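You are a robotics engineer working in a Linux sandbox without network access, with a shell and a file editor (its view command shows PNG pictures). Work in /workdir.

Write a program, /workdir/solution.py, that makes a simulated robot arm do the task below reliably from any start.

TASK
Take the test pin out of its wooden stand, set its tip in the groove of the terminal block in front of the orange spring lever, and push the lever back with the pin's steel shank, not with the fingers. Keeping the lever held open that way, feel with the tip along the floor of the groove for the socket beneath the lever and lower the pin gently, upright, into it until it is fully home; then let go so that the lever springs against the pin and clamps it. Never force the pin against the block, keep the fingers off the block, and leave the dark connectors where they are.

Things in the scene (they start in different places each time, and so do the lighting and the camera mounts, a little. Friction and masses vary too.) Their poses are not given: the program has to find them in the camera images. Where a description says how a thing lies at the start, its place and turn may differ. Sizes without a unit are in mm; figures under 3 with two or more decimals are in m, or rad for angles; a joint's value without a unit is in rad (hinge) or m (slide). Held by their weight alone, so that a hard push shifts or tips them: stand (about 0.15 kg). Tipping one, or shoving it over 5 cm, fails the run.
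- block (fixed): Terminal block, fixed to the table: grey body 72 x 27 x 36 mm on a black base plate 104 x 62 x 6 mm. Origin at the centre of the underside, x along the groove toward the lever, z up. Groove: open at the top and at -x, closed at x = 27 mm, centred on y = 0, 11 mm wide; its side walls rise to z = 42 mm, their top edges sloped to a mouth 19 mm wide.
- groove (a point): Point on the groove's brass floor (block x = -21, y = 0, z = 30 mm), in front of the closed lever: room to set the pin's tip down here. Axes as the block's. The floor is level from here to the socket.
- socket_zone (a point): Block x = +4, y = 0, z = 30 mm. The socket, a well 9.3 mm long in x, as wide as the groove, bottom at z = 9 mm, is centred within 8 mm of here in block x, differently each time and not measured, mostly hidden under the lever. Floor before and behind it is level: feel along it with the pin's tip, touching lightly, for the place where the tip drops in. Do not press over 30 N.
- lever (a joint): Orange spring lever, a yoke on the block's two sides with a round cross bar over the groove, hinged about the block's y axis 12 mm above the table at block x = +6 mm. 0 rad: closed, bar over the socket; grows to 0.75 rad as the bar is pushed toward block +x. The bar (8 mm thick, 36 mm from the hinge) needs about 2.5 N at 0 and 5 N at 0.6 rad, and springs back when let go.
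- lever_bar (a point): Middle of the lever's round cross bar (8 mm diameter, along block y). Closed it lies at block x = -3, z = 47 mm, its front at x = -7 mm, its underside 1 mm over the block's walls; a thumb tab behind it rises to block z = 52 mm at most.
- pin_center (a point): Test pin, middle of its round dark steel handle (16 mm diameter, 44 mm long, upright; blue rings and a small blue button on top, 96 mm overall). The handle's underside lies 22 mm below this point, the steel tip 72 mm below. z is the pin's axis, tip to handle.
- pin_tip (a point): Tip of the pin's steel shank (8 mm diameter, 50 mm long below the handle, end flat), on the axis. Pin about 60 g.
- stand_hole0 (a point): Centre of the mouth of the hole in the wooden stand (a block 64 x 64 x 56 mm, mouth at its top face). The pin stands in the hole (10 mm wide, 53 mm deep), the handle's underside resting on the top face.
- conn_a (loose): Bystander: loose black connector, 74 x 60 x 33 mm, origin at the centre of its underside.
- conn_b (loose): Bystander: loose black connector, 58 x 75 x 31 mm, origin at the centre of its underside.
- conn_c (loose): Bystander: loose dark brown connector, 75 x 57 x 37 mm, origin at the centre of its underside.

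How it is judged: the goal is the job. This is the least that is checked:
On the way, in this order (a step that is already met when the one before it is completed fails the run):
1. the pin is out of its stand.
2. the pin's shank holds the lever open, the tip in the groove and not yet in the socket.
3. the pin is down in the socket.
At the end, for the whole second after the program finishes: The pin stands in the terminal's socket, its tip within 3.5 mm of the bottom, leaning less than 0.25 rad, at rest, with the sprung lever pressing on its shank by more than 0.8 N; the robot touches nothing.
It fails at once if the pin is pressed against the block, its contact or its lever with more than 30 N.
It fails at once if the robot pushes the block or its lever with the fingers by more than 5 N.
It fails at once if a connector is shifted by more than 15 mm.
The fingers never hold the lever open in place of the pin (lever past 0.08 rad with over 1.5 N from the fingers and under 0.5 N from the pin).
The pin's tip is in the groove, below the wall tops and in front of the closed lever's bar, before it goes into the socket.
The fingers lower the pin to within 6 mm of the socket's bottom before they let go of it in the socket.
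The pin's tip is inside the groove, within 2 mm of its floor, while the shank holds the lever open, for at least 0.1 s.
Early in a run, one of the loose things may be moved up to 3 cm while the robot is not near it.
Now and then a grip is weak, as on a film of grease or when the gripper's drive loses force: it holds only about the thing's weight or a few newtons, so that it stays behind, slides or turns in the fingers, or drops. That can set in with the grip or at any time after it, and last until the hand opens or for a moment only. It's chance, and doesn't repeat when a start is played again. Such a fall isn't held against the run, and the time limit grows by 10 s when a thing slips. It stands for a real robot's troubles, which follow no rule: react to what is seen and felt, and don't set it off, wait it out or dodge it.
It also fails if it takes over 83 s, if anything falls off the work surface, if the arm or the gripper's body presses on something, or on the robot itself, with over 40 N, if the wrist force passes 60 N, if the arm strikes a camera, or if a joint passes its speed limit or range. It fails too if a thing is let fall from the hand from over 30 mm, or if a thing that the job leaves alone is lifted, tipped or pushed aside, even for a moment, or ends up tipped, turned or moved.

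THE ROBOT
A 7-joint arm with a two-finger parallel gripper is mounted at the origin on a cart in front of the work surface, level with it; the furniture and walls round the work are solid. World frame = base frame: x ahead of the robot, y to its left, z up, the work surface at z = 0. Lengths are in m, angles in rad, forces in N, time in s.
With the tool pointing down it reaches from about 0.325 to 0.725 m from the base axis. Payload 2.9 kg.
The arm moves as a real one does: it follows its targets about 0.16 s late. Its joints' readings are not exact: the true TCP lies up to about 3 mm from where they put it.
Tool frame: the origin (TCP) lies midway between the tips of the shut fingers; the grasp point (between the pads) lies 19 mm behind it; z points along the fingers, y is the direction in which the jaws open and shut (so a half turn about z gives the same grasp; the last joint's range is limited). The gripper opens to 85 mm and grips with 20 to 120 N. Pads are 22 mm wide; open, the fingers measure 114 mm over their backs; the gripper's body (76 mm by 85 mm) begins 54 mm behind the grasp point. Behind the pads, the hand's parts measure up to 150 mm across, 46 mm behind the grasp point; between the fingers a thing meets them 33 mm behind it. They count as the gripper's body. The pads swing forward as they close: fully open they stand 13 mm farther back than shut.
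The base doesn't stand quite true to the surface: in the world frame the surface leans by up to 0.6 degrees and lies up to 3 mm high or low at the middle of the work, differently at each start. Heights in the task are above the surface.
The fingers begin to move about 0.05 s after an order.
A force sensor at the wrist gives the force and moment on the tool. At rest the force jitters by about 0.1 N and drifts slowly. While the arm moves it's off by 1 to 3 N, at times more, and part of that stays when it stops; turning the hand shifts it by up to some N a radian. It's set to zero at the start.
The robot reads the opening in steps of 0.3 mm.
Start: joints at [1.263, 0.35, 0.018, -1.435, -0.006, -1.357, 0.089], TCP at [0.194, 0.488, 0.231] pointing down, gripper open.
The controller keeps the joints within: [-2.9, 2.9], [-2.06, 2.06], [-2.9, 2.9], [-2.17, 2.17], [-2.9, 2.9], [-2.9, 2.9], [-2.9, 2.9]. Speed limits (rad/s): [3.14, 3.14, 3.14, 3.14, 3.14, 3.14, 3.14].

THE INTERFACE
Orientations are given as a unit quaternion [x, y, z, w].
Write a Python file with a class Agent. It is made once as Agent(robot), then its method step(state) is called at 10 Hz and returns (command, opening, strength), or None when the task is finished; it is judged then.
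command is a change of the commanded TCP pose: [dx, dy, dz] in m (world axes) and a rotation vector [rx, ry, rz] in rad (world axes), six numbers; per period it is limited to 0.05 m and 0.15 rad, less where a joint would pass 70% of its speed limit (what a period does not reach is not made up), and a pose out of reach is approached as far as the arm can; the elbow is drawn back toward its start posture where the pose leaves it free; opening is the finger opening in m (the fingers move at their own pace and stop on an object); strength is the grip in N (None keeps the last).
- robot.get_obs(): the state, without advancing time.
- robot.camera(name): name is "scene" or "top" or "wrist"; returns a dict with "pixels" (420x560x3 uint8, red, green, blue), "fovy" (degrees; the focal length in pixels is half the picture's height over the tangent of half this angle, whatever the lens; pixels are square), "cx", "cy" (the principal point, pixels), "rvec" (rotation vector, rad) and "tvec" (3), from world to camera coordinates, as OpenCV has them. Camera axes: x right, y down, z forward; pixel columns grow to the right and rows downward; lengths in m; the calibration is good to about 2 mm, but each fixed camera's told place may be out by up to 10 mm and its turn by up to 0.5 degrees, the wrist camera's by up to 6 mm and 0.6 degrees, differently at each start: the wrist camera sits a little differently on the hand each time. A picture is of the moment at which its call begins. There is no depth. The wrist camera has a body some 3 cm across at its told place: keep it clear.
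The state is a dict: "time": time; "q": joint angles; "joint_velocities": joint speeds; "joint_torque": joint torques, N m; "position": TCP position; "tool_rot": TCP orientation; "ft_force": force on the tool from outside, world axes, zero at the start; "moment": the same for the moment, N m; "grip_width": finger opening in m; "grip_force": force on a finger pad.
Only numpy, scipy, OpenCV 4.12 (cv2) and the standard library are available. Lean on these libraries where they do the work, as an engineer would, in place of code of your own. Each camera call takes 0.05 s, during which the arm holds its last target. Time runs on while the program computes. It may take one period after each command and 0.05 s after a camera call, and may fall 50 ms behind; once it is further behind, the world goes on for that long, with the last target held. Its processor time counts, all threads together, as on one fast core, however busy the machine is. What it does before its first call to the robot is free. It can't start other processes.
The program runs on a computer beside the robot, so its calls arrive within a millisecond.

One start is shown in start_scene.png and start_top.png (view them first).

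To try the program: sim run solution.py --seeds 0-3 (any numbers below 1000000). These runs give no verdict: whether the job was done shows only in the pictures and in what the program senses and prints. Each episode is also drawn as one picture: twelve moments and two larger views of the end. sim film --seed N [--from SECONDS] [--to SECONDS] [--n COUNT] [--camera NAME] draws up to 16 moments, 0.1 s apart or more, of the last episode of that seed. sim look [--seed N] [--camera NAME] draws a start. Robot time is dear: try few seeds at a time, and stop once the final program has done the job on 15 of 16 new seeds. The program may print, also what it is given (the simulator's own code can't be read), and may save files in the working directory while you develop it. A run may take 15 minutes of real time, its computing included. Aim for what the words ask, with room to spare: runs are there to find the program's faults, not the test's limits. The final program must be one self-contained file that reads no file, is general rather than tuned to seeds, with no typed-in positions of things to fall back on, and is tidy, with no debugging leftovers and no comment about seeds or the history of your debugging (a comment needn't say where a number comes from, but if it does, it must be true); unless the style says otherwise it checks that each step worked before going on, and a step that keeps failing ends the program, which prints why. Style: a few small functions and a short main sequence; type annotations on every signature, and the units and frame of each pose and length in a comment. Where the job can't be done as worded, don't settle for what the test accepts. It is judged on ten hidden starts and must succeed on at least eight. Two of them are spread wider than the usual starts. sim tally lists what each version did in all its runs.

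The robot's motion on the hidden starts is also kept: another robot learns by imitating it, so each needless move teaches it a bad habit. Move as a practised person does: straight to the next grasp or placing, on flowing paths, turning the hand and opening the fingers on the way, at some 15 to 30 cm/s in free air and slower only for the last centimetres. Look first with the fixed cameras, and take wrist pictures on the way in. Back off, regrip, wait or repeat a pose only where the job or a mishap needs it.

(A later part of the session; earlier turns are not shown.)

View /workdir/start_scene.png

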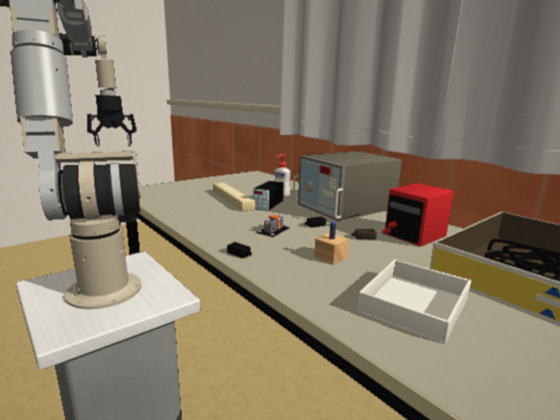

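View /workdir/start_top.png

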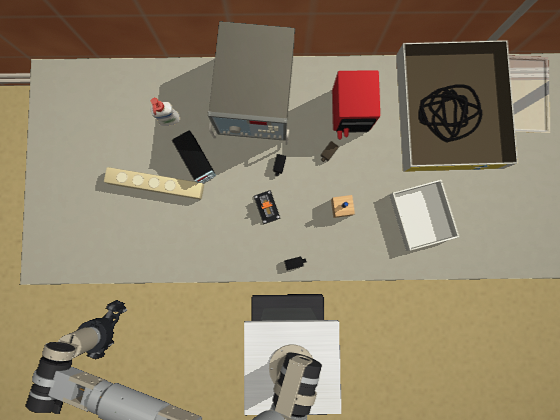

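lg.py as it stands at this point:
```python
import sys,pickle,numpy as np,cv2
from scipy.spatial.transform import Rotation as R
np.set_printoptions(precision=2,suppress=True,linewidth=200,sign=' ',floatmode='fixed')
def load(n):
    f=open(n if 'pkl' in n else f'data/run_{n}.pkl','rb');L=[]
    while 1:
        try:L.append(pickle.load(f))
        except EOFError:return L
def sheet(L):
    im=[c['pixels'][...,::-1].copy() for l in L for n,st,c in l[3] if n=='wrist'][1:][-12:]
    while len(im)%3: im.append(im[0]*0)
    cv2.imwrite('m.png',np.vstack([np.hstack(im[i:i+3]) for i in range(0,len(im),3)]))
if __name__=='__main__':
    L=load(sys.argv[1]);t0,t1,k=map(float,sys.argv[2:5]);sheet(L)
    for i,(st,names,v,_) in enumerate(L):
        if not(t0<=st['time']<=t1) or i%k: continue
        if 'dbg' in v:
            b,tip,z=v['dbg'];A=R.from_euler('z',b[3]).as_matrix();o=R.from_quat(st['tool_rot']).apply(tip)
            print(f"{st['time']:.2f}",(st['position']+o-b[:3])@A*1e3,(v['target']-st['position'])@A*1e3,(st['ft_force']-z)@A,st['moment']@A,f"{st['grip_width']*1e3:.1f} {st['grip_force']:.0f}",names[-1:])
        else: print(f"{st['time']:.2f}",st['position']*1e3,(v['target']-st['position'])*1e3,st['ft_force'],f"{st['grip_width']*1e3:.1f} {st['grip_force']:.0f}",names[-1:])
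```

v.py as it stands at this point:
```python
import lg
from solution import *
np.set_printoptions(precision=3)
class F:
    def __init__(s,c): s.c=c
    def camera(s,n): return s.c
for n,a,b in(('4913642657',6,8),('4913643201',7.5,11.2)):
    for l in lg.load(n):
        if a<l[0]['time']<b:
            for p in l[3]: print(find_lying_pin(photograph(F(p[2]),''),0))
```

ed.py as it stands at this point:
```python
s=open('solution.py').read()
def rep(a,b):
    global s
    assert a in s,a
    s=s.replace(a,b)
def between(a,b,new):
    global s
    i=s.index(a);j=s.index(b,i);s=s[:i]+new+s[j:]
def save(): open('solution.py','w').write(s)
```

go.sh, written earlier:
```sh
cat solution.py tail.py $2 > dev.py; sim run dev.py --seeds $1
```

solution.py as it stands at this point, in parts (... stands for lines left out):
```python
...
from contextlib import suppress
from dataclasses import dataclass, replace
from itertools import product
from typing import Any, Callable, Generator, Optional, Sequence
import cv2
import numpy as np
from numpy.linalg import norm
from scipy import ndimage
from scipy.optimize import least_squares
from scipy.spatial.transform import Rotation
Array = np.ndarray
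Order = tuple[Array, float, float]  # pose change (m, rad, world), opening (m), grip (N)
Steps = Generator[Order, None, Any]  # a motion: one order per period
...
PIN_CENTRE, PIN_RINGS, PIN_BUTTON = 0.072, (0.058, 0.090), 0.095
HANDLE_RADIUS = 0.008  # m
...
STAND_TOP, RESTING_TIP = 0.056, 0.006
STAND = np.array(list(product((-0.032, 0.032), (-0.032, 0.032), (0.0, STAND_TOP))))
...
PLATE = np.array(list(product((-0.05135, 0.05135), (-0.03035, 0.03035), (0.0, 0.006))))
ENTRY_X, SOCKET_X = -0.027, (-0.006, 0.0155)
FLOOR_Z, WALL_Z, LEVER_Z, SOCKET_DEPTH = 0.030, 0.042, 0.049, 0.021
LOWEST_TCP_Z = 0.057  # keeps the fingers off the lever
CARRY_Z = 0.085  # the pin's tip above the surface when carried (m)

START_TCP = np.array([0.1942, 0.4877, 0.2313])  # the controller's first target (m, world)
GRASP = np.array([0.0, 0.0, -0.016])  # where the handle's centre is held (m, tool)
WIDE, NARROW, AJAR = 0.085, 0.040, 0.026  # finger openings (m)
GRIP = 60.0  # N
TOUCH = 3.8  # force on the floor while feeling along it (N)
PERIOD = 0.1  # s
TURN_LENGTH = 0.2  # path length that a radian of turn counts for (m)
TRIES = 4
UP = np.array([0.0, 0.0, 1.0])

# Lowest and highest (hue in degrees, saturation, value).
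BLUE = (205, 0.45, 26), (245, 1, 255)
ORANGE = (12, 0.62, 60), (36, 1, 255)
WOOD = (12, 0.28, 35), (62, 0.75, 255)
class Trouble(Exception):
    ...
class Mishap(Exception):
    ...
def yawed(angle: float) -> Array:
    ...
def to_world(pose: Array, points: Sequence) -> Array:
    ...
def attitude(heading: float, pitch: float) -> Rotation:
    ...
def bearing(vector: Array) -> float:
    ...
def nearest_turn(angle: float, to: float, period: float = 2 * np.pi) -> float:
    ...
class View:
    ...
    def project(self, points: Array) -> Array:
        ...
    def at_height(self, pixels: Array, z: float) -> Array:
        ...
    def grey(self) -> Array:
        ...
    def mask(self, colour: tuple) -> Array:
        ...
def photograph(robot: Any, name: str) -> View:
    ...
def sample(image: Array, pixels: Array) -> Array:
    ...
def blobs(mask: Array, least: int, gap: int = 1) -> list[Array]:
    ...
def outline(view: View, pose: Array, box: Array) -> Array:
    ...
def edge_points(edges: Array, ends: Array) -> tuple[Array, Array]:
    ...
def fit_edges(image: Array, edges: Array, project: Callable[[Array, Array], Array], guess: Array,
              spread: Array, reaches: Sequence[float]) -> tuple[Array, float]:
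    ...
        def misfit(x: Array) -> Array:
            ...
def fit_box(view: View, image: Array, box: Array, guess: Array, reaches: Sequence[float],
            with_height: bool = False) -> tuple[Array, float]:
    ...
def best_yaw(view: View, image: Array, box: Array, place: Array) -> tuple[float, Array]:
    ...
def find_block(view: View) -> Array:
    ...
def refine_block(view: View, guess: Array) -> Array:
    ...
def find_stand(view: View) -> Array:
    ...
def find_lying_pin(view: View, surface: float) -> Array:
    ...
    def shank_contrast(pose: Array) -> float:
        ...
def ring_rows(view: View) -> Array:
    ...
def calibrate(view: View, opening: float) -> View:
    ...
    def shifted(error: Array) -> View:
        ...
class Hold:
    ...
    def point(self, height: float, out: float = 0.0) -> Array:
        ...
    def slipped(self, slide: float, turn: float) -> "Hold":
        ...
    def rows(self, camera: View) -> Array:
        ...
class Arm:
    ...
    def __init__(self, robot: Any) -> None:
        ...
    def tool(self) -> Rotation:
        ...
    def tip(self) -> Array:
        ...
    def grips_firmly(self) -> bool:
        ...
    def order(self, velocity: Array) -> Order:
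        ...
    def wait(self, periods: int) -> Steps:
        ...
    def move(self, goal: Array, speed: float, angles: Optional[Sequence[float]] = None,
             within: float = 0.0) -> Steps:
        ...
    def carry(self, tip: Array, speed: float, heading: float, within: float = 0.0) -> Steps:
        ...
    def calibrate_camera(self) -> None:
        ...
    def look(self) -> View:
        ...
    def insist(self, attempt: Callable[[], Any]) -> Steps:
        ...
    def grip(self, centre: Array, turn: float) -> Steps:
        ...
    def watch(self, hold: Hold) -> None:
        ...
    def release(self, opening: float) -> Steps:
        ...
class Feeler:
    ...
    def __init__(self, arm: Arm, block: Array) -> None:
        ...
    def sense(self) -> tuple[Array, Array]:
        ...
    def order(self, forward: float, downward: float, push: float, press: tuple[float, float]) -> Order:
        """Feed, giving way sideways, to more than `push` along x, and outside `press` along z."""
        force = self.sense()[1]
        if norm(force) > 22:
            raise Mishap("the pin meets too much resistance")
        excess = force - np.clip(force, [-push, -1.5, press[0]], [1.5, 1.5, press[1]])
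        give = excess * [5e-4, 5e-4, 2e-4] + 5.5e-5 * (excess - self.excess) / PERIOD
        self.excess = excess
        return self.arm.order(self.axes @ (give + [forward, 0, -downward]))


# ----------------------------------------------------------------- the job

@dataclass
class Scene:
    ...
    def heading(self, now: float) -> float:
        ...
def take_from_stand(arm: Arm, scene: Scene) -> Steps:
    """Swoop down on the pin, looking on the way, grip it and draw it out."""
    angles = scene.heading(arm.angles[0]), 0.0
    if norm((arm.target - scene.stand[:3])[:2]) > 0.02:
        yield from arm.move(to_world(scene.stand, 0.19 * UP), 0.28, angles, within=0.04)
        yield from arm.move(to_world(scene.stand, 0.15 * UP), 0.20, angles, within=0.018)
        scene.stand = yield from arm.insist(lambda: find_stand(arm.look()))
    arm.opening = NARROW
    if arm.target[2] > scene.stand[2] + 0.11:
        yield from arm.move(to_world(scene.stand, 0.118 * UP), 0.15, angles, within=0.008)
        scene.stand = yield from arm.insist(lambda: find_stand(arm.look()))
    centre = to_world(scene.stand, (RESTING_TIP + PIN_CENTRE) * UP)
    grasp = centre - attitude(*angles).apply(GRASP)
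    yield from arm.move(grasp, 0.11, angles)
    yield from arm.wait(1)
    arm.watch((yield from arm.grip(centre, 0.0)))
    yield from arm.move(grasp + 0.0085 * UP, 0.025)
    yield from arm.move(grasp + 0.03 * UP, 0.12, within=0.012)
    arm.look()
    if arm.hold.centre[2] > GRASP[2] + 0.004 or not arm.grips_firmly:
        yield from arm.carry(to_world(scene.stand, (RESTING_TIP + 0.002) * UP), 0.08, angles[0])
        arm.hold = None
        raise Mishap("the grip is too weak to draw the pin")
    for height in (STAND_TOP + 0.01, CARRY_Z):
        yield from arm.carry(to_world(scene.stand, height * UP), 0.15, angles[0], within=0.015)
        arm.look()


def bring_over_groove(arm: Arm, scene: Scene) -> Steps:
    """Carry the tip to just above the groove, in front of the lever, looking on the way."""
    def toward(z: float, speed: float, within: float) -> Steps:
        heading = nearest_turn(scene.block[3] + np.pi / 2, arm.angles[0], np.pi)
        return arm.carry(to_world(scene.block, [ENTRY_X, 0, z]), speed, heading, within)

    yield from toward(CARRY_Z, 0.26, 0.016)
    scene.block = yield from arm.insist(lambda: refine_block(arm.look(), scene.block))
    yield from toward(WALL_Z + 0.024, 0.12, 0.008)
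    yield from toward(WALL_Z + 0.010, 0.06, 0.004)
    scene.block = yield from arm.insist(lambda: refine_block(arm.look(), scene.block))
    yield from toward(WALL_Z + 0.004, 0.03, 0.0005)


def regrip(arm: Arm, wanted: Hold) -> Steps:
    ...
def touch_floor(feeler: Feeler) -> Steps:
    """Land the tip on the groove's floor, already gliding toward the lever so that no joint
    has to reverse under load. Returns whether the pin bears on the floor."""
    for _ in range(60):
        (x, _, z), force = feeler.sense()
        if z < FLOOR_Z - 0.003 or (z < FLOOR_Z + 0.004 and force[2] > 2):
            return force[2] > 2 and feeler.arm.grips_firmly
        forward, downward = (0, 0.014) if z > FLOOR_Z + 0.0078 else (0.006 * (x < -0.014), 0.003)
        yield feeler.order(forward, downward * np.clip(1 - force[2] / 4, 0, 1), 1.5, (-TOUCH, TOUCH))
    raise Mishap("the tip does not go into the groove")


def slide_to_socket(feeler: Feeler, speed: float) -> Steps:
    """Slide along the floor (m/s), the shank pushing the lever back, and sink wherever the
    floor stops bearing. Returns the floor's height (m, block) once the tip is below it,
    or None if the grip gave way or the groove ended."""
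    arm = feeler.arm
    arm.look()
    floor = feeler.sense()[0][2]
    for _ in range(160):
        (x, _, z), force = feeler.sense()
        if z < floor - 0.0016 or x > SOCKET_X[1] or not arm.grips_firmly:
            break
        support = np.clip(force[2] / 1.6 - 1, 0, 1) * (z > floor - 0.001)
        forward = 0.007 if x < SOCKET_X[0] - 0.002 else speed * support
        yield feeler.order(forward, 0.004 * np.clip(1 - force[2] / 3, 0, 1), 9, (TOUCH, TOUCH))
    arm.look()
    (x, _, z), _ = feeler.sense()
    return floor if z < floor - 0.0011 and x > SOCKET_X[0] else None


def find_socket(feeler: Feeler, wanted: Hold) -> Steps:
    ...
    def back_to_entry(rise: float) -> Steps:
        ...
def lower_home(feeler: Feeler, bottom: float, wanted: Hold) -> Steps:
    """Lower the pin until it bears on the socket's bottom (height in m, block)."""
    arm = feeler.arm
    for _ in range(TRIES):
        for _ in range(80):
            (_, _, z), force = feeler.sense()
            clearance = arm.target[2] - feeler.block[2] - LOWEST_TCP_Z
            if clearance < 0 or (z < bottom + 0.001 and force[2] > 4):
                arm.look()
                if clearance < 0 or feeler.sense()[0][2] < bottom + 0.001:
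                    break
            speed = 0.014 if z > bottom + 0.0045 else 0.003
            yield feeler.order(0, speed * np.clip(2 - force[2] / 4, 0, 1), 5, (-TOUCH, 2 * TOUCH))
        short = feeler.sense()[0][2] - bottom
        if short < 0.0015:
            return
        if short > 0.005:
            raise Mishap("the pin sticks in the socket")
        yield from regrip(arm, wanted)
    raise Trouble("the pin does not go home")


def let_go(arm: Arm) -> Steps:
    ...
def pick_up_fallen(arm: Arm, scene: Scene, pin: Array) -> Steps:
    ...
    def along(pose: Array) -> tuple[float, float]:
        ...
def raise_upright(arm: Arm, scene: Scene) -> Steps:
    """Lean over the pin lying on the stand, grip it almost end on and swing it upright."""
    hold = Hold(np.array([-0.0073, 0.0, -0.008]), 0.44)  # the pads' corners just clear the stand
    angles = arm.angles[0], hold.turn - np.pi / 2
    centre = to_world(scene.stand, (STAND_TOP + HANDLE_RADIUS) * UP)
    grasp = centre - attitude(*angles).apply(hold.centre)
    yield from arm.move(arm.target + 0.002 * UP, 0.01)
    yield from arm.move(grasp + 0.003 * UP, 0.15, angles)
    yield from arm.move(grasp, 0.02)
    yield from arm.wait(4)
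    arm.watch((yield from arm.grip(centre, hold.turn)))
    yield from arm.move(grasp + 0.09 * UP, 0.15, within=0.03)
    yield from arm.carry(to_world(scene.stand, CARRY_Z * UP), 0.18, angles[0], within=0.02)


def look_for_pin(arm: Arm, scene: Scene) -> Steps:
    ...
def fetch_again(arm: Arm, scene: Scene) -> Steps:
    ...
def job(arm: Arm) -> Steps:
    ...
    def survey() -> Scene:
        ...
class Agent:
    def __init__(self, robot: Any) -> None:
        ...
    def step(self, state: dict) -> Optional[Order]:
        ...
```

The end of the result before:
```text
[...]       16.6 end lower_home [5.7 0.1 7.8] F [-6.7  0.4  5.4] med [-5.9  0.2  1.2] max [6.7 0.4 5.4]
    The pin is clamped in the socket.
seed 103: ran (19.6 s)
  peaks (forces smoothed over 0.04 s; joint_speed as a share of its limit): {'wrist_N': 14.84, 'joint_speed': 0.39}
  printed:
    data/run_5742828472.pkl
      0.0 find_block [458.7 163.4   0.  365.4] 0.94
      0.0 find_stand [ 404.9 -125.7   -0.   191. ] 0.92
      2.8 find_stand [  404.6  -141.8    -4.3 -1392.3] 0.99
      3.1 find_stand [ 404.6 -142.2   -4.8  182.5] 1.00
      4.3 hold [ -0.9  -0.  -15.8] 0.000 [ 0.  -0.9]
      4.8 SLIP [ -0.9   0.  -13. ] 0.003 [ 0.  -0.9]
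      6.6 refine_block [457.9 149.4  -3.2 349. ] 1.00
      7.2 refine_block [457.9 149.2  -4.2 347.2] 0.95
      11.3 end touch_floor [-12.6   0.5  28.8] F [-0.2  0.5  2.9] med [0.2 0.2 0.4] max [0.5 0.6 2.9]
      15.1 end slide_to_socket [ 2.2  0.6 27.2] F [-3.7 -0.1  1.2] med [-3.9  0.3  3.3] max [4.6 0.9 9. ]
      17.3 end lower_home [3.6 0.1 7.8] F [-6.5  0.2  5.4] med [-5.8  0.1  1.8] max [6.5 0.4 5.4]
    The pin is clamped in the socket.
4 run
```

```bash
cd /workdir; cat > v.py <<'E'
import lg,glob
from solution import *
import solution as S
np.set_printoptions(precision=1)
class F:
    def __init__(s,st,c): s.c=c;s.st=st
    def camera(s,n): return s.c
    def get_obs(s): return s.st
fe=S.fit_edges;G={}
def f(*a): r=fe(*a);G['r']=r;return r
S.fit_edges=f
for n in sorted(glob.glob('data/run_57*'))+['data/run_8787832183.pkl']:
    P=[p for l in lg.load(n) for p in l[3] if p[0]=='wrist']
    a=Arm(F(*P[0][1:]));a.calibrate_camera();print(n,G['r'][0]*1e3,G['r'][1])
    if '5742831284' in n:
        im=[p[2]['pixels'][...,::-1].copy() for p in P];ims=[im[i] for i in(0,2,3,7,8)]
        for s in(-1,1): cv2.polylines(ims[0],[a.camera.project(np.array([[10.5,50*s,-13],[10.5,42.75*s,-13],[-9.5,42.75*s,-13],[-9.5,42.75*s,-30]])/1e3).round().astype('i4')],False,(0,255,0))
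P=[p for l in lg.load('5695794494') for p in l[3] if 17<l[0]['time']<18];ims.append(P[0][2]['pixels'][...,::-1])
cv2.imwrite('m2.png',np.vstack([np.hstack(ims[:3]),np.hstack(ims[3:])]))
E
python3 v.py; python3 lg.py 5742828472 7.6 11.6 3 | cut -c1-72; sim film --seed 0 --from 9.5 --to 17.5 --n 12 --camera wrist
```

View /workdir/m2.png

```text
data/run_5742828472.pkl [ 4.7 -3.0  0.4 -3.1] 1.0
data/run_5742831284.pkl [ 6.0 -0.0  1.2 -7.2] 1.0
data/run_5742845379.pkl [ 0.0  0.6 -4.8  0.3] 1.0
data/run_5742857631.pkl [ 4.7 -0.6  2.6  3.9] 1.0
data/run_8787832183.pkl [ 2.3 -2.1  5.1  3.4] 1.0
7.70 [-27.18   1.43  48.82] [ 0.15 -1.44 -4.22] [ 0.00  0.00  0.00] [ 0.
8.00 [-27.03   0.37  44.07] [ 0.02 -0.38 -3.23] [ 0.36 -0.04  0.42] [-0.
8.30 [-27.05   0.04  40.23] [ 0.05 -0.05 -3.15] [ 0.16 -0.05  0.28] [ 0.
8.60 [-27.01   0.06  36.59] [ 1.20 -0.06 -1.24] [ 0.22 -0.01  0.42] [ 0.
8.90 [-27.27  -0.05  34.29] [ 3.10  0.03  0.24] [ 0.35  0.32  0.54] [ 0.
9.20 [-25.36  -0.05  33.61] [ 3.00  0.04  0.12] [ 0.34  0.18  0.11] [-0.
9.50 [-22.22   0.05  33.40] [ 1.79 -0.06 -0.52] [ 0.21  0.32  0.07] [-0.
9.80 [-20.19   0.06  32.67] [ 1.59 -0.07 -0.63] [-0.09  0.36  0.40] [ 0.
10.10 [-18.33   0.14  31.87] [ 1.54 -0.14 -0.65] [ 0.14  0.20  0.41] [ 0
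10.40 [-16.50   0.20  31.10] [ 1.51 -0.20 -0.70] [ 0.13  0.35  0.25] [-0
10.70 [-14.74   0.37  30.25] [ 1.54 -0.37 -0.68] [ 0.25  0.29  0.32] [ 0
11.00 [-13.01   0.53  29.41] [ 0.41 -0.54 -0.68] [ 0.08  0.26  0.25] [-0
11.30 [-12.57   0.45  28.80] [ 0.68 -0.46 -0.67] [-0.19  0.48  2.86] [ 0
picture: /workdir/pics/part_2_0.png
```

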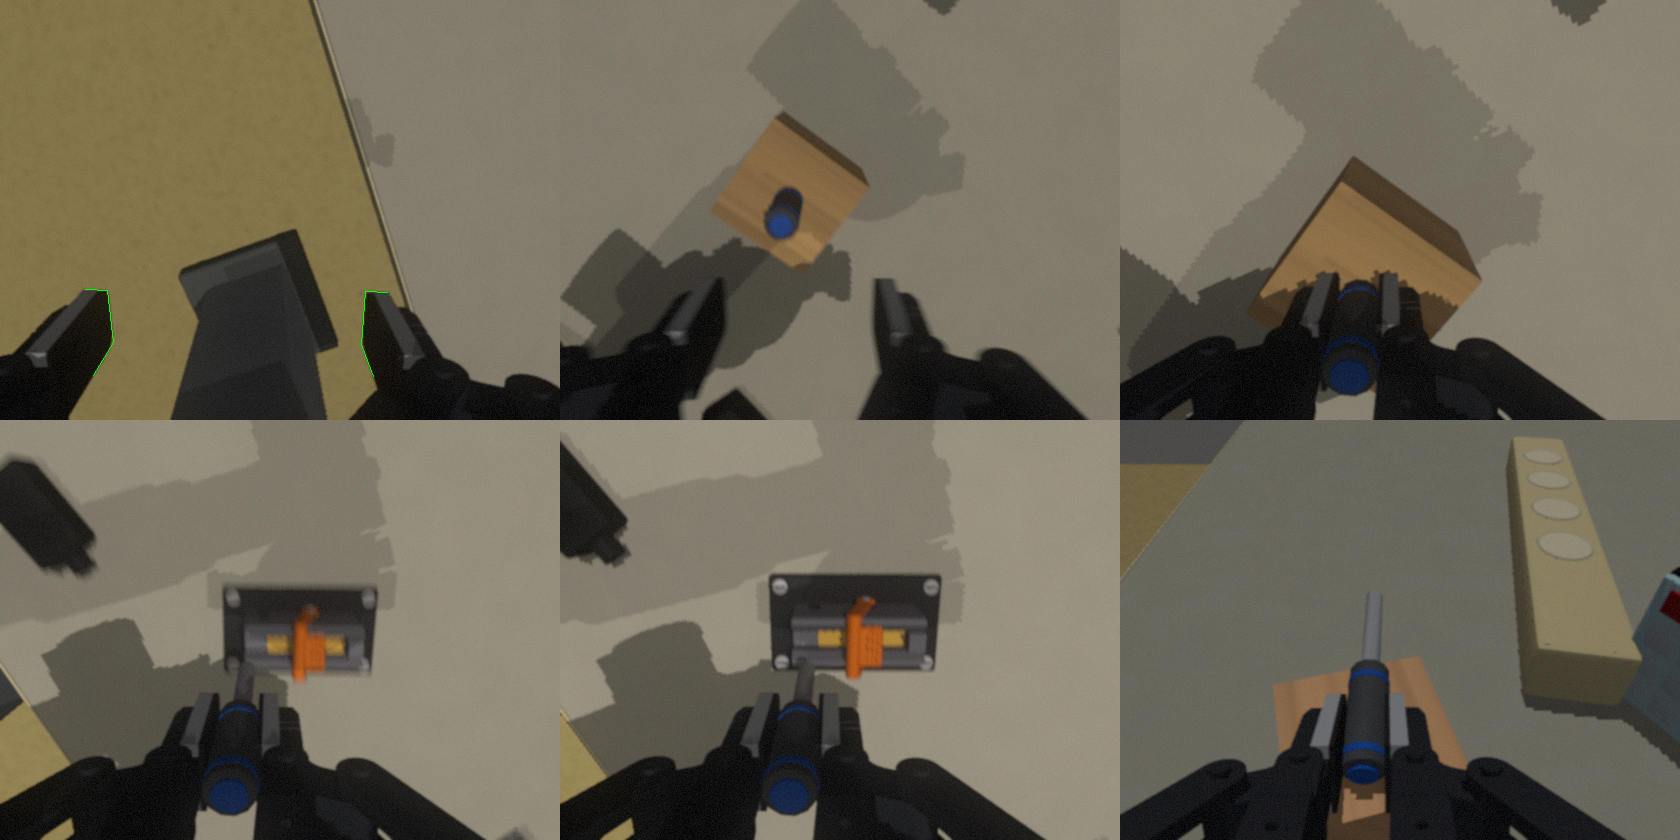

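View /workdir/pics/part_2_0.png

```bash
cd /workdir; python3 lg.py 5695794494 9.5 17.6 3 | cut -c1-95
```

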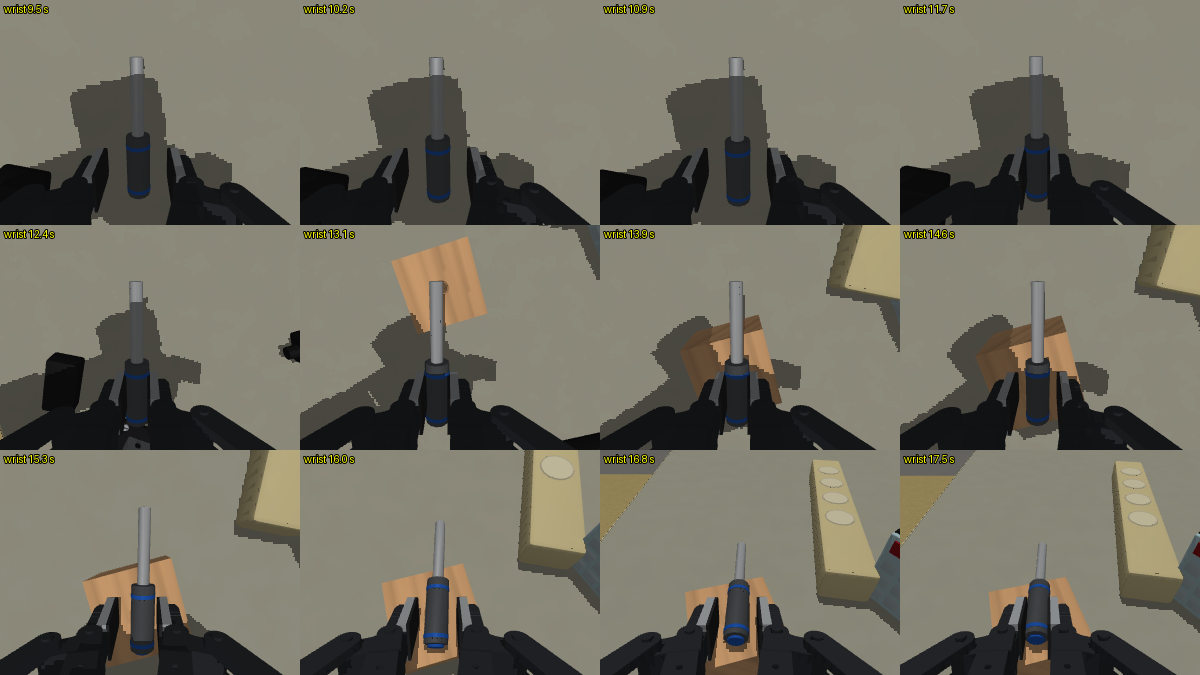

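```text
9.50 [ 465.77   25.78    7.36] [ 0.04 -0.08 -1.50] [-0.31  0.04 -0.06] 40.1 0 ['pick_up_fallen'
9.80 [ 465.78   25.75    5.55] [ 0.04 -0.05 -1.50] [-0.23 -0.07  0.03] 40.1 0 ['pick_up_fallen'
10.10 [ 465.78   25.77    3.72] [ 0.04 -0.08 -1.47] [-0.22 -0.06  0.27] 40.1 0 ['pick_up_fallen
10.40 [ 465.77   25.79    1.94] [ 0.05 -0.10 -1.48] [-0.26  0.09  0.19] 40.1 0 ['pick_up_fallen
10.70 [ 465.76   25.78    0.14] [ 0.06 -0.08 -1.48] [ 0.07  0.05  0.27] 40.1 0 ['pick_up_fallen
11.00 [465.71  25.74  -0.20] [ 0.11 -0.04  4.50] [ 0.36  0.56  4.49] 40.1 2 ['wait']
11.30 [ 463.56   25.43    1.76] [ 2.26  0.26  2.54] [-0.59 -0.08 -0.06] 40.1 0 ['wait']
11.60 [ 464.38   25.54    3.53] [ 1.44  0.16  1.77] [-0.36  0.23 -0.85] 13.4 59 ['grip']
11.90 [ 464.96   25.75   11.96] [ 0.85 -0.06 39.33] [ 0.24 -0.20 -1.68] 13.4 59 ['move']
12.20 [ 465.66   27.35   60.94] [  0.69   4.71  44.45] [-0.06 -0.35 -0.14] 13.4 59 ['move']
12.50 [ 467.27   34.20  108.16] [  3.60  52.13   8.81] [ 0.09 -0.94 -0.46] 13.4 59 ['move']
12.80 [ 471.94  101.26  118.24] [  5.09  58.99 -10.93] [-1.17  2.13 -0.68] 13.4 59 ['move']
13.10 [ 477.83  172.71  110.06] [  4.37  49.55 -10.85] [ 0.15  0.86 -1.20] 13.4 59 ['move']
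13.40 [ 482.31  227.96  100.97] [  1.39  12.32 -12.16] [-0.27  0.80 -0.80] 13.4 59 ['move']
13.70 [ 484.18  240.94   87.53] [ -0.54  -1.46 -13.70] [-0.23 -0.01 -0.90] 13.4 59 ['move']
14.00 [ 484.83  240.01   72.29] [ -1.25  -1.19 -10.74] [-0.35  0.52 -0.26] 13.4 59 ['move']
14.30 [ 484.06  238.67   62.48] [-0.48  0.16 -0.93] [-0.31  0.27 -0.74] 13.4 59 ['wait']
14.60 [ 483.65  238.83   61.67] [-0.06 -0.00  0.88] [-0.28  0.14  0.10] 26.1 0 ['move']
14.90 [ 482.64  239.55   61.39] [ 0.95  0.33  3.38] [-0.67  0.53 -0.11] 26.1 0 ['move']
15.20 [ 481.35  239.52   60.71] [ 2.23  2.41  5.49] [ 0.07 -0.01  0.25] 26.1 0 ['move']
15.50 [ 480.45  241.25   61.88] [ 3.14  2.73  5.75] [-0.19 -0.13  0.60] 26.1 0 ['move']
15.80 [ 485.61  237.34   65.66] [-2.03  8.70  3.41] [-0.27  0.39  0.45] 26.1 0 ['move']
16.10 [ 485.81  237.57   65.62] [-2.22 10.53  4.88] [ 0.09  0.03  0.41] 26.1 0 ['move']
16.40 [ 486.58  237.99   66.98] [-2.99 11.18  4.27] [-0.85 -3.65  7.68] 26.1 4 ['move']
16.70 [ 486.03  239.57   67.58] [-2.44  9.61  0.67] [ 0.25 -3.73 10.20] 26.1 5 ['wait']
17.00 [ 485.63  241.47   67.69] [-2.04  7.70  0.56] [ 0.66 -2.89  9.05] 26.1 4 ['wait']
17.30 [ 483.21  241.38   67.86] [ 0.37  7.79  1.39] [-1.82 -3.83 12.11] 13.7 60 ['grip']
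```

```bash
cd /workdir; python3 - <<'E'
from ed import *
rep('''    yield from arm.move(arm.target + 0.002 * UP, 0.01)
    yield from arm.move(grasp + 0.003 * UP, 0.15, angles)
    yield from arm.move(grasp, 0.02)
''','''    yield from arm.move(arm.target + 0.004 * UP, 0.02)
    yield from arm.move(grasp + 0.007 * UP, 0.15, angles)
    yield from arm.move(grasp, 0.008)
''')
rep("[-0.0073, 0.0, -0.008]","[-0.0087, 0.0, -0.010]")
rep('''        yield from arm.move(to_world(scene.stand, 0.118 * UP), 0.15, angles, within=0.008)
''','''        yield from arm.move(to_world(scene.stand, 0.127 * UP), 0.13, angles, within=0.003)
        yield from arm.move(arm.target - 0.016 * UP, LOOKING_SPEED, angles)
''')
rep("arm.move(grasp, 0.11, angles)","arm.move(grasp, 0.07, angles)")
rep("PERIOD = 0.1","LOOKING_SPEED = 0.04  # slow enough for a sharp wrist picture (m/s)\nPERIOD = 0.1")
rep('''    yield from toward(WALL_Z + 0.024, 0.12, 0.008)
    yield from toward(WALL_Z + 0.010, 0.06, 0.004)
''','''    yield from toward(WALL_Z + 0.024, 0.12, 0.003)
    yield from toward(WALL_Z + 0.009, LOOKING_SPEED, 0.002)
''')
between('''    for _ in range(60):
        (x, _, z), force''','''    raise Mishap("the tip does not go''','''    for _ in range(50):
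        (x, _, z), force = feeler.sense()
        if z < FLOOR_Z - 0.004 or (z < FLOOR_Z + 0.004 and force[2] > 2):
            return force[2] > 2 and feeler.arm.grips_firmly
        if force[2] > 2:
            feeler.arm.look()  # an early touch may mean that the pin has slid down
        forward, downward = (0, 0.014) if z > FLOOR_Z + 0.0072 else (0.0055 * (x < -0.015), 0.003)
        yield feeler.order(forward, downward * np.clip(1.3 - force[2] / 3, 0, 1), 1.5, (-TOUCH, TOUCH))
''')
between('''        support = np.clip''','''    arm.look()
    (x, _, z), _''','''        if z < floor - 0.001:
            yield feeler.sink(0.004)
            continue
        support = np.clip(force[2] / 1.6 - 1, 0, 1)
        forward = 0.007 if x < SOCKET_X[0] - 0.002 else speed * support
        yield feeler.order(forward, 0.004 * np.clip(1 - force[2] / 3, 0, 1), 9, (TOUCH, TOUCH))
''')
rep('''            speed = 0.014 if z > bottom + 0.0045 else 0.003
            yield feeler.order(0, speed * np.clip(2 - force[2] / 4, 0, 1), 5, (-TOUCH, 2 * TOUCH))
''','''            yield feeler.sink(0.014 if z > bottom + 0.005 else 0.003)
''')
rep('''[forward, 0, -downward]))
''','''[forward, 0, -downward]))

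    def sink(self, speed: float) -> Order:
        """Feed down the socket, easing off as the resistance grows."""
        ease = np.clip(2 - self.sense()[1][2] / TOUCH, 0, 1)
        return self.order(0, speed * ease, 5, (-TOUCH, 2 * TOUCH))
''')
save()
E
sh go.sh 104-111 > b1.txt; grep -v -e drawn -e '0.0 find' -e printed b1.txt | sed 's/peaks (.*): //'
```

```text
seed 104: ran (19.9 s)
  {'wrist_N': 11.49, 'joint_speed': 0.21}
    data/run_6566569058.pkl
      2.1 find_stand [ 500.5  124.7   -1.6 -111.6] 0.98
      2.9 find_stand [ 500.2  124.3   -1.9 -111.2] 0.99
      4.2 hold [ -0.    0.  -15.9] 0.000 [1.9 2.5]
      6.5 refine_block [ 546.6 -180.5   -2.9 -381.8] 1.00
      7.2 refine_block [ 546.9 -180.9   -3.3 -382.3] 1.00
      10.3 end touch_floor [-17.   -0.   29.6] F [-0.6  0.2  2.7] med [-0.2  0.2 -0. ] max [0.6 0.5 2.7]
      15.1 end slide_to_socket [ 4.1 -0.  27.8] F [-4.3  0.1  1.4] med [-4.4  0.4  4.2] max [5.2 0.7 7.5]
      17.6 end lower_home [4.8 0.2 8.3] F [-6.4  0.6  4.1] med [-6.2  0.2  1.5] max [6.9 0.6 4.1]
    The pin is clamped in the socket.
seed 105: ran (18.0 s)
  {'wrist_N': 8.82, 'joint_speed': 0.26}
    data/run_6566564904.pkl
      2.0 find_stand [ 494.3  171.7   -0.7 1612.8] 0.97
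      2.8 find_stand [494.1 171.8   0.1  41.4] 0.97
      4.0 hold [ -0.   -0.  -15.4] 0.000 [1.3 1.8]
      6.0 refine_block [518.  -66.6   0.6  -4.3] 1.00
      6.8 refine_block [518.5 -65.5   0.3  -1.8] 0.98
      9.6 end touch_floor [-17.8  -0.   30.1] F [-0.6  0.2  2.1] med [-0.3 -0.1  0.2] max [0.6 0.3 2.1]
      13.3 end slide_to_socket [-0.8  0.5 28.3] F [-3.9  0.5  0.9] med [-3.8  0.1  5.5] max [5.1 1.5 8.2]
      15.7 end lower_home [ 0.6 -0.4  8.8] F [-6.6  0.3  5.5] med [-6.3 -0.   1.8] max [6.8 0.4 5.5]
    The pin is clamped in the socket.
seed 106: ran (46.35 s)
  {'wrist_N': 13.69, 'joint_speed': 0.28}
    data/run_6566566470.pkl
      3.1 find_stand [ 533.9 -174.9   -2.7 -384.3] 0.99
      3.9 find_stand [ 533.8 -175.2   -3.1 1186.5] 0.99
      5.2 hold [ -0.1   0.  -37.9] 0.000 [ 20.5 -12. ]
      7.3 refine_block [531.7 133.5  -0.5 -50.6] 0.99
      7.3 SLIP [  6.1   0.  -20.7] 0.347 [ 20.5 -12. ]
      8.4 refine_block [530.7 132.3  -2.4 -53. ] 0.78
      12.8 SLIP [  8.1   0.  -16.6] 0.435 [ 20.5 -12. ]
      12.8 end touch_floor [-13.4   6.4  21.6] F [0.1 0.5 0.2] med [0.1 0.2 0.1] max [0.4 0.5 0.4]
    The grip is weak: taking a fresh hold.
    Mishap: the fingers have no firm grip on the handle.
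      17.8 find_stand FAILED 0.782258064516129
      17.8 refine_block [530.4 134.6  -0.1 -50.4] 1.00
      17.8 find_lying_pin [ 507.1  208.1    4.9 1520.1] 1.00
      18.9 find_lying_pin [ 506.2  207.5    4.9 1494.6] 1.00
      31.0 hold [ -8.7  -0.  -10. ] 0.440 [-0.3 -0.2]
      34.8 refine_block [533.2 130.3  -0.8 -45.9] 0.92
      35.6 refine_block [532.7 130.6  -1.3 -49.3] 0.75
      39.0 end touch_floor [-14.7   0.8  28.5] F [-0.5 -0.   2.4] med [-0.2  0.1 -0.2] max [0.5 0.7 2.4]
      41.7 end slide_to_socket [-1.9 -0.2 26.9] F [-3.9  0.2  0.8] med [-3.9 -0.2  5.7] max [4.7 1.  7.9]
      44.0 end lower_home [-1.7 -0.9  7.5] F [-7.2 -0.2  4.4] med [-7.7  0.2  2.1] max [8.9 0.5 4.4]
    The pin is clamped in the socket.
seed 107: ran (21.6 s)
  {'wrist_N': 9.47, 'joint_speed': 0.29}
    data/run_6566564744.pkl
      2.6 find_stand [557.8  30.6  -2.4 578.4] 0.98
      3.5 find_stand [ 557.6   29.5   -3.3 -993.8] 0.99
      4.8 hold [ -0.1  -0.  -15.8] 0.000 [2.1 3. ]
      7.1 refine_block [ 573.3 -238.3   -2.5  222.3] 0.97
      8.0 refine_block [ 573.4 -238.7   -2.3  222.3] 1.00
      11.0 end touch_floor [-17.6   0.1  29.7] F [-0.1  0.3  2.2] med [ 0.   0.5 -0.1] max [0.3 0.8 2.2]
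      16.9 end slide_to_socket [11.1  1.3 28. ] F [-4.6  0.1  0.6] med [-4.5  0.4  4.4] max [5.7 1.7 7.2]
      19.3 end lower_home [11.6  0.6  8.4] F [-7.6  0.4  4.9] med [-7.6  0.4  1.7] max [8.3 1.2 4.9]
    The pin is clamped in the socket.
seed 108: ran (21.0 s)
  {'wrist_N': 8.62, 'joint_speed': 0.23}
    data/run_6588299923.pkl
      2.5 find_stand [589.4  78.4 -11.5 464.9] 0.88
      3.4 find_stand [590.7  82.7   0.7 461. ] 0.93
      4.5 hold [  0.   -0.  -15.7] 0.000 [1.6 2.4]
      6.7 refine_block [ 652.4 -172.1    0.6 -160. ] 0.93
      7.5 refine_block [ 652.6 -172.5    0.4 -162.8] 1.00
      10.8 end touch_floor [-16.5  -0.1  29.3] F [-1.2  0.3  3.7] med [-0.4  0.2 -0.2] max [1.2 0.5 3.7]
      16.2 end slide_to_socket [ 8.7 -0.6 27.7] F [-4.6 -0.   1.4] med [-5.1  0.2  4.8] max [5.9 0.6 7.6]
      18.7 end lower_home [ 9.  -0.   8.4] F [-6.6 -0.1  4.5] med [-6.   0.1  1.9] max [6.8 0.5 4.5]
    The pin is clamped in the socket.
seed 109: ran (19.4 s)
  {'wrist_N': 9.75, 'joint_speed': 0.25}
    data/run_6588704102.pkl
      3.4 find_stand [ 617.5 -162.5    1.7   -0.2] 0.92
      4.2 find_stand [ 616.7 -162.9    1.4 1568.5] 0.98
      5.5 hold [ -0.1   0.  -16. ] 0.000 [1.8 2.1]
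      7.5 refine_block [ 622.6   86.3    1.9 -177.6] 0.98
      8.2 refine_block [ 622.    85.9    0.6 -179.1] 0.97
      8.2 SLIP [ -0.    0.  -10.2] 0.008 [1.8 2.1]
      11.7 end touch_floor [-14.5  -0.   28.1] F [-1.   0.2  3. ] med [-0.2  0.3  0.2] max [1.  0.6 3. ]
      14.8 end slide_to_socket [-1.7  0.1 26.5] F [-6.4  0.2  2.2] med [-4.8 -0.   5.7] max [6.4 1.  8.2]
      17.1 end lower_home [-1.9  1.1  7.1] F [-7.3  0.2  5.5] med [-7.5  0.2  2.7] max [9.1 0.3 5.5]
    The pin is clamped in the socket.
seed 110: ran (21.9 s)
  {'wrist_N': 8.82, 'joint_speed': 0.27}
    data/run_6590642650.pkl
      3.4 find_stand [ 692.5 -187.7   -0.7  230.8] 0.99
      4.2 find_stand [  692.2  -188.2    -1.3 -1341. ] 1.00
      5.5 hold [ -0.    0.  -15.9] 0.000 [2. 3.]
      8.0 refine_block [623.2 141.8   0.2  -9.5] 1.00
      8.8 refine_block [622.8 141.1  -0.8 -11.1] 0.97
      11.9 end touch_floor [-17.8  -0.3  29.8] F [-1.1  0.4  3.5] med [-0.2  0.3 -0. ] max [1.1 0.7 3.5]
      17.4 end slide_to_socket [ 7.5  0.1 28.1] F [-6.4 -0.1  2.1] med [-5.1 -0.5  5.6] max [6.4 1.8 7.8]
      19.6 end lower_home [7.4 0.3 8.9] F [-7.3  0.5  4.4] med [-7.1  0.2  2.2] max [8.8 0.5 4.4]
    The pin is clamped in the socket.
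seed 111: ran (22.9 s)
  {'wrist_N': 3.89, 'joint_speed': 0.28}
    data/run_6606592435.pkl
      2.1 find_stand [  555.5   215.7     0.1 -1019. ] 1.00
      2.9 find_stand [  555.1   214.4    -1.8 -1013.2] 0.81
      4.2 hold [ -0.1   0.  -37.9] 0.000 [ 20.5 -12.1]
      6.4 refine_block [494.7 -80.6   1.  148.8] 1.00
      6.4 SLIP [  6.3   0.  -20.8] 0.360 [ 20.5 -12.1]
      7.5 refine_block [494.5 -81.8   0.3 148.1] 0.79
    The tip missed the socket: feeling again, more slowly.
      11.9 end touch_floor [-12.9   0.2  25.7] F [ 0.  -0.2  0. ] med [ 0.   0.  -0.1] max [0.4 0.4 0.5]
    The tip missed the socket: feeling again, more slowly.
      14.8 end touch_floor [-17.9  -0.2  25.8] F [ 0.   0.2 -0.2] med [ 0.1  0.2 -0.1] max [0.5 0.5 0.4]
    The tip missed the socket: feeling again, more slowly.
      17.7 end touch_floor [-16.8  -0.2  25.9] F [ 0.   0.2 -0.5] med [-0.   0.  -0.4] max [0.3 0.2 0.6]
    The tip missed the socket: feeling again, more slowly.
      20.6 end touch_floor [-16.9  -0.2  26. ] F [ 0.  -0.3 -0. ] med [ 0.1 -0.  -0.1] max [0.4 0.3 0.4]
    Stopped: the tip does not get into the socket.
8 run
```

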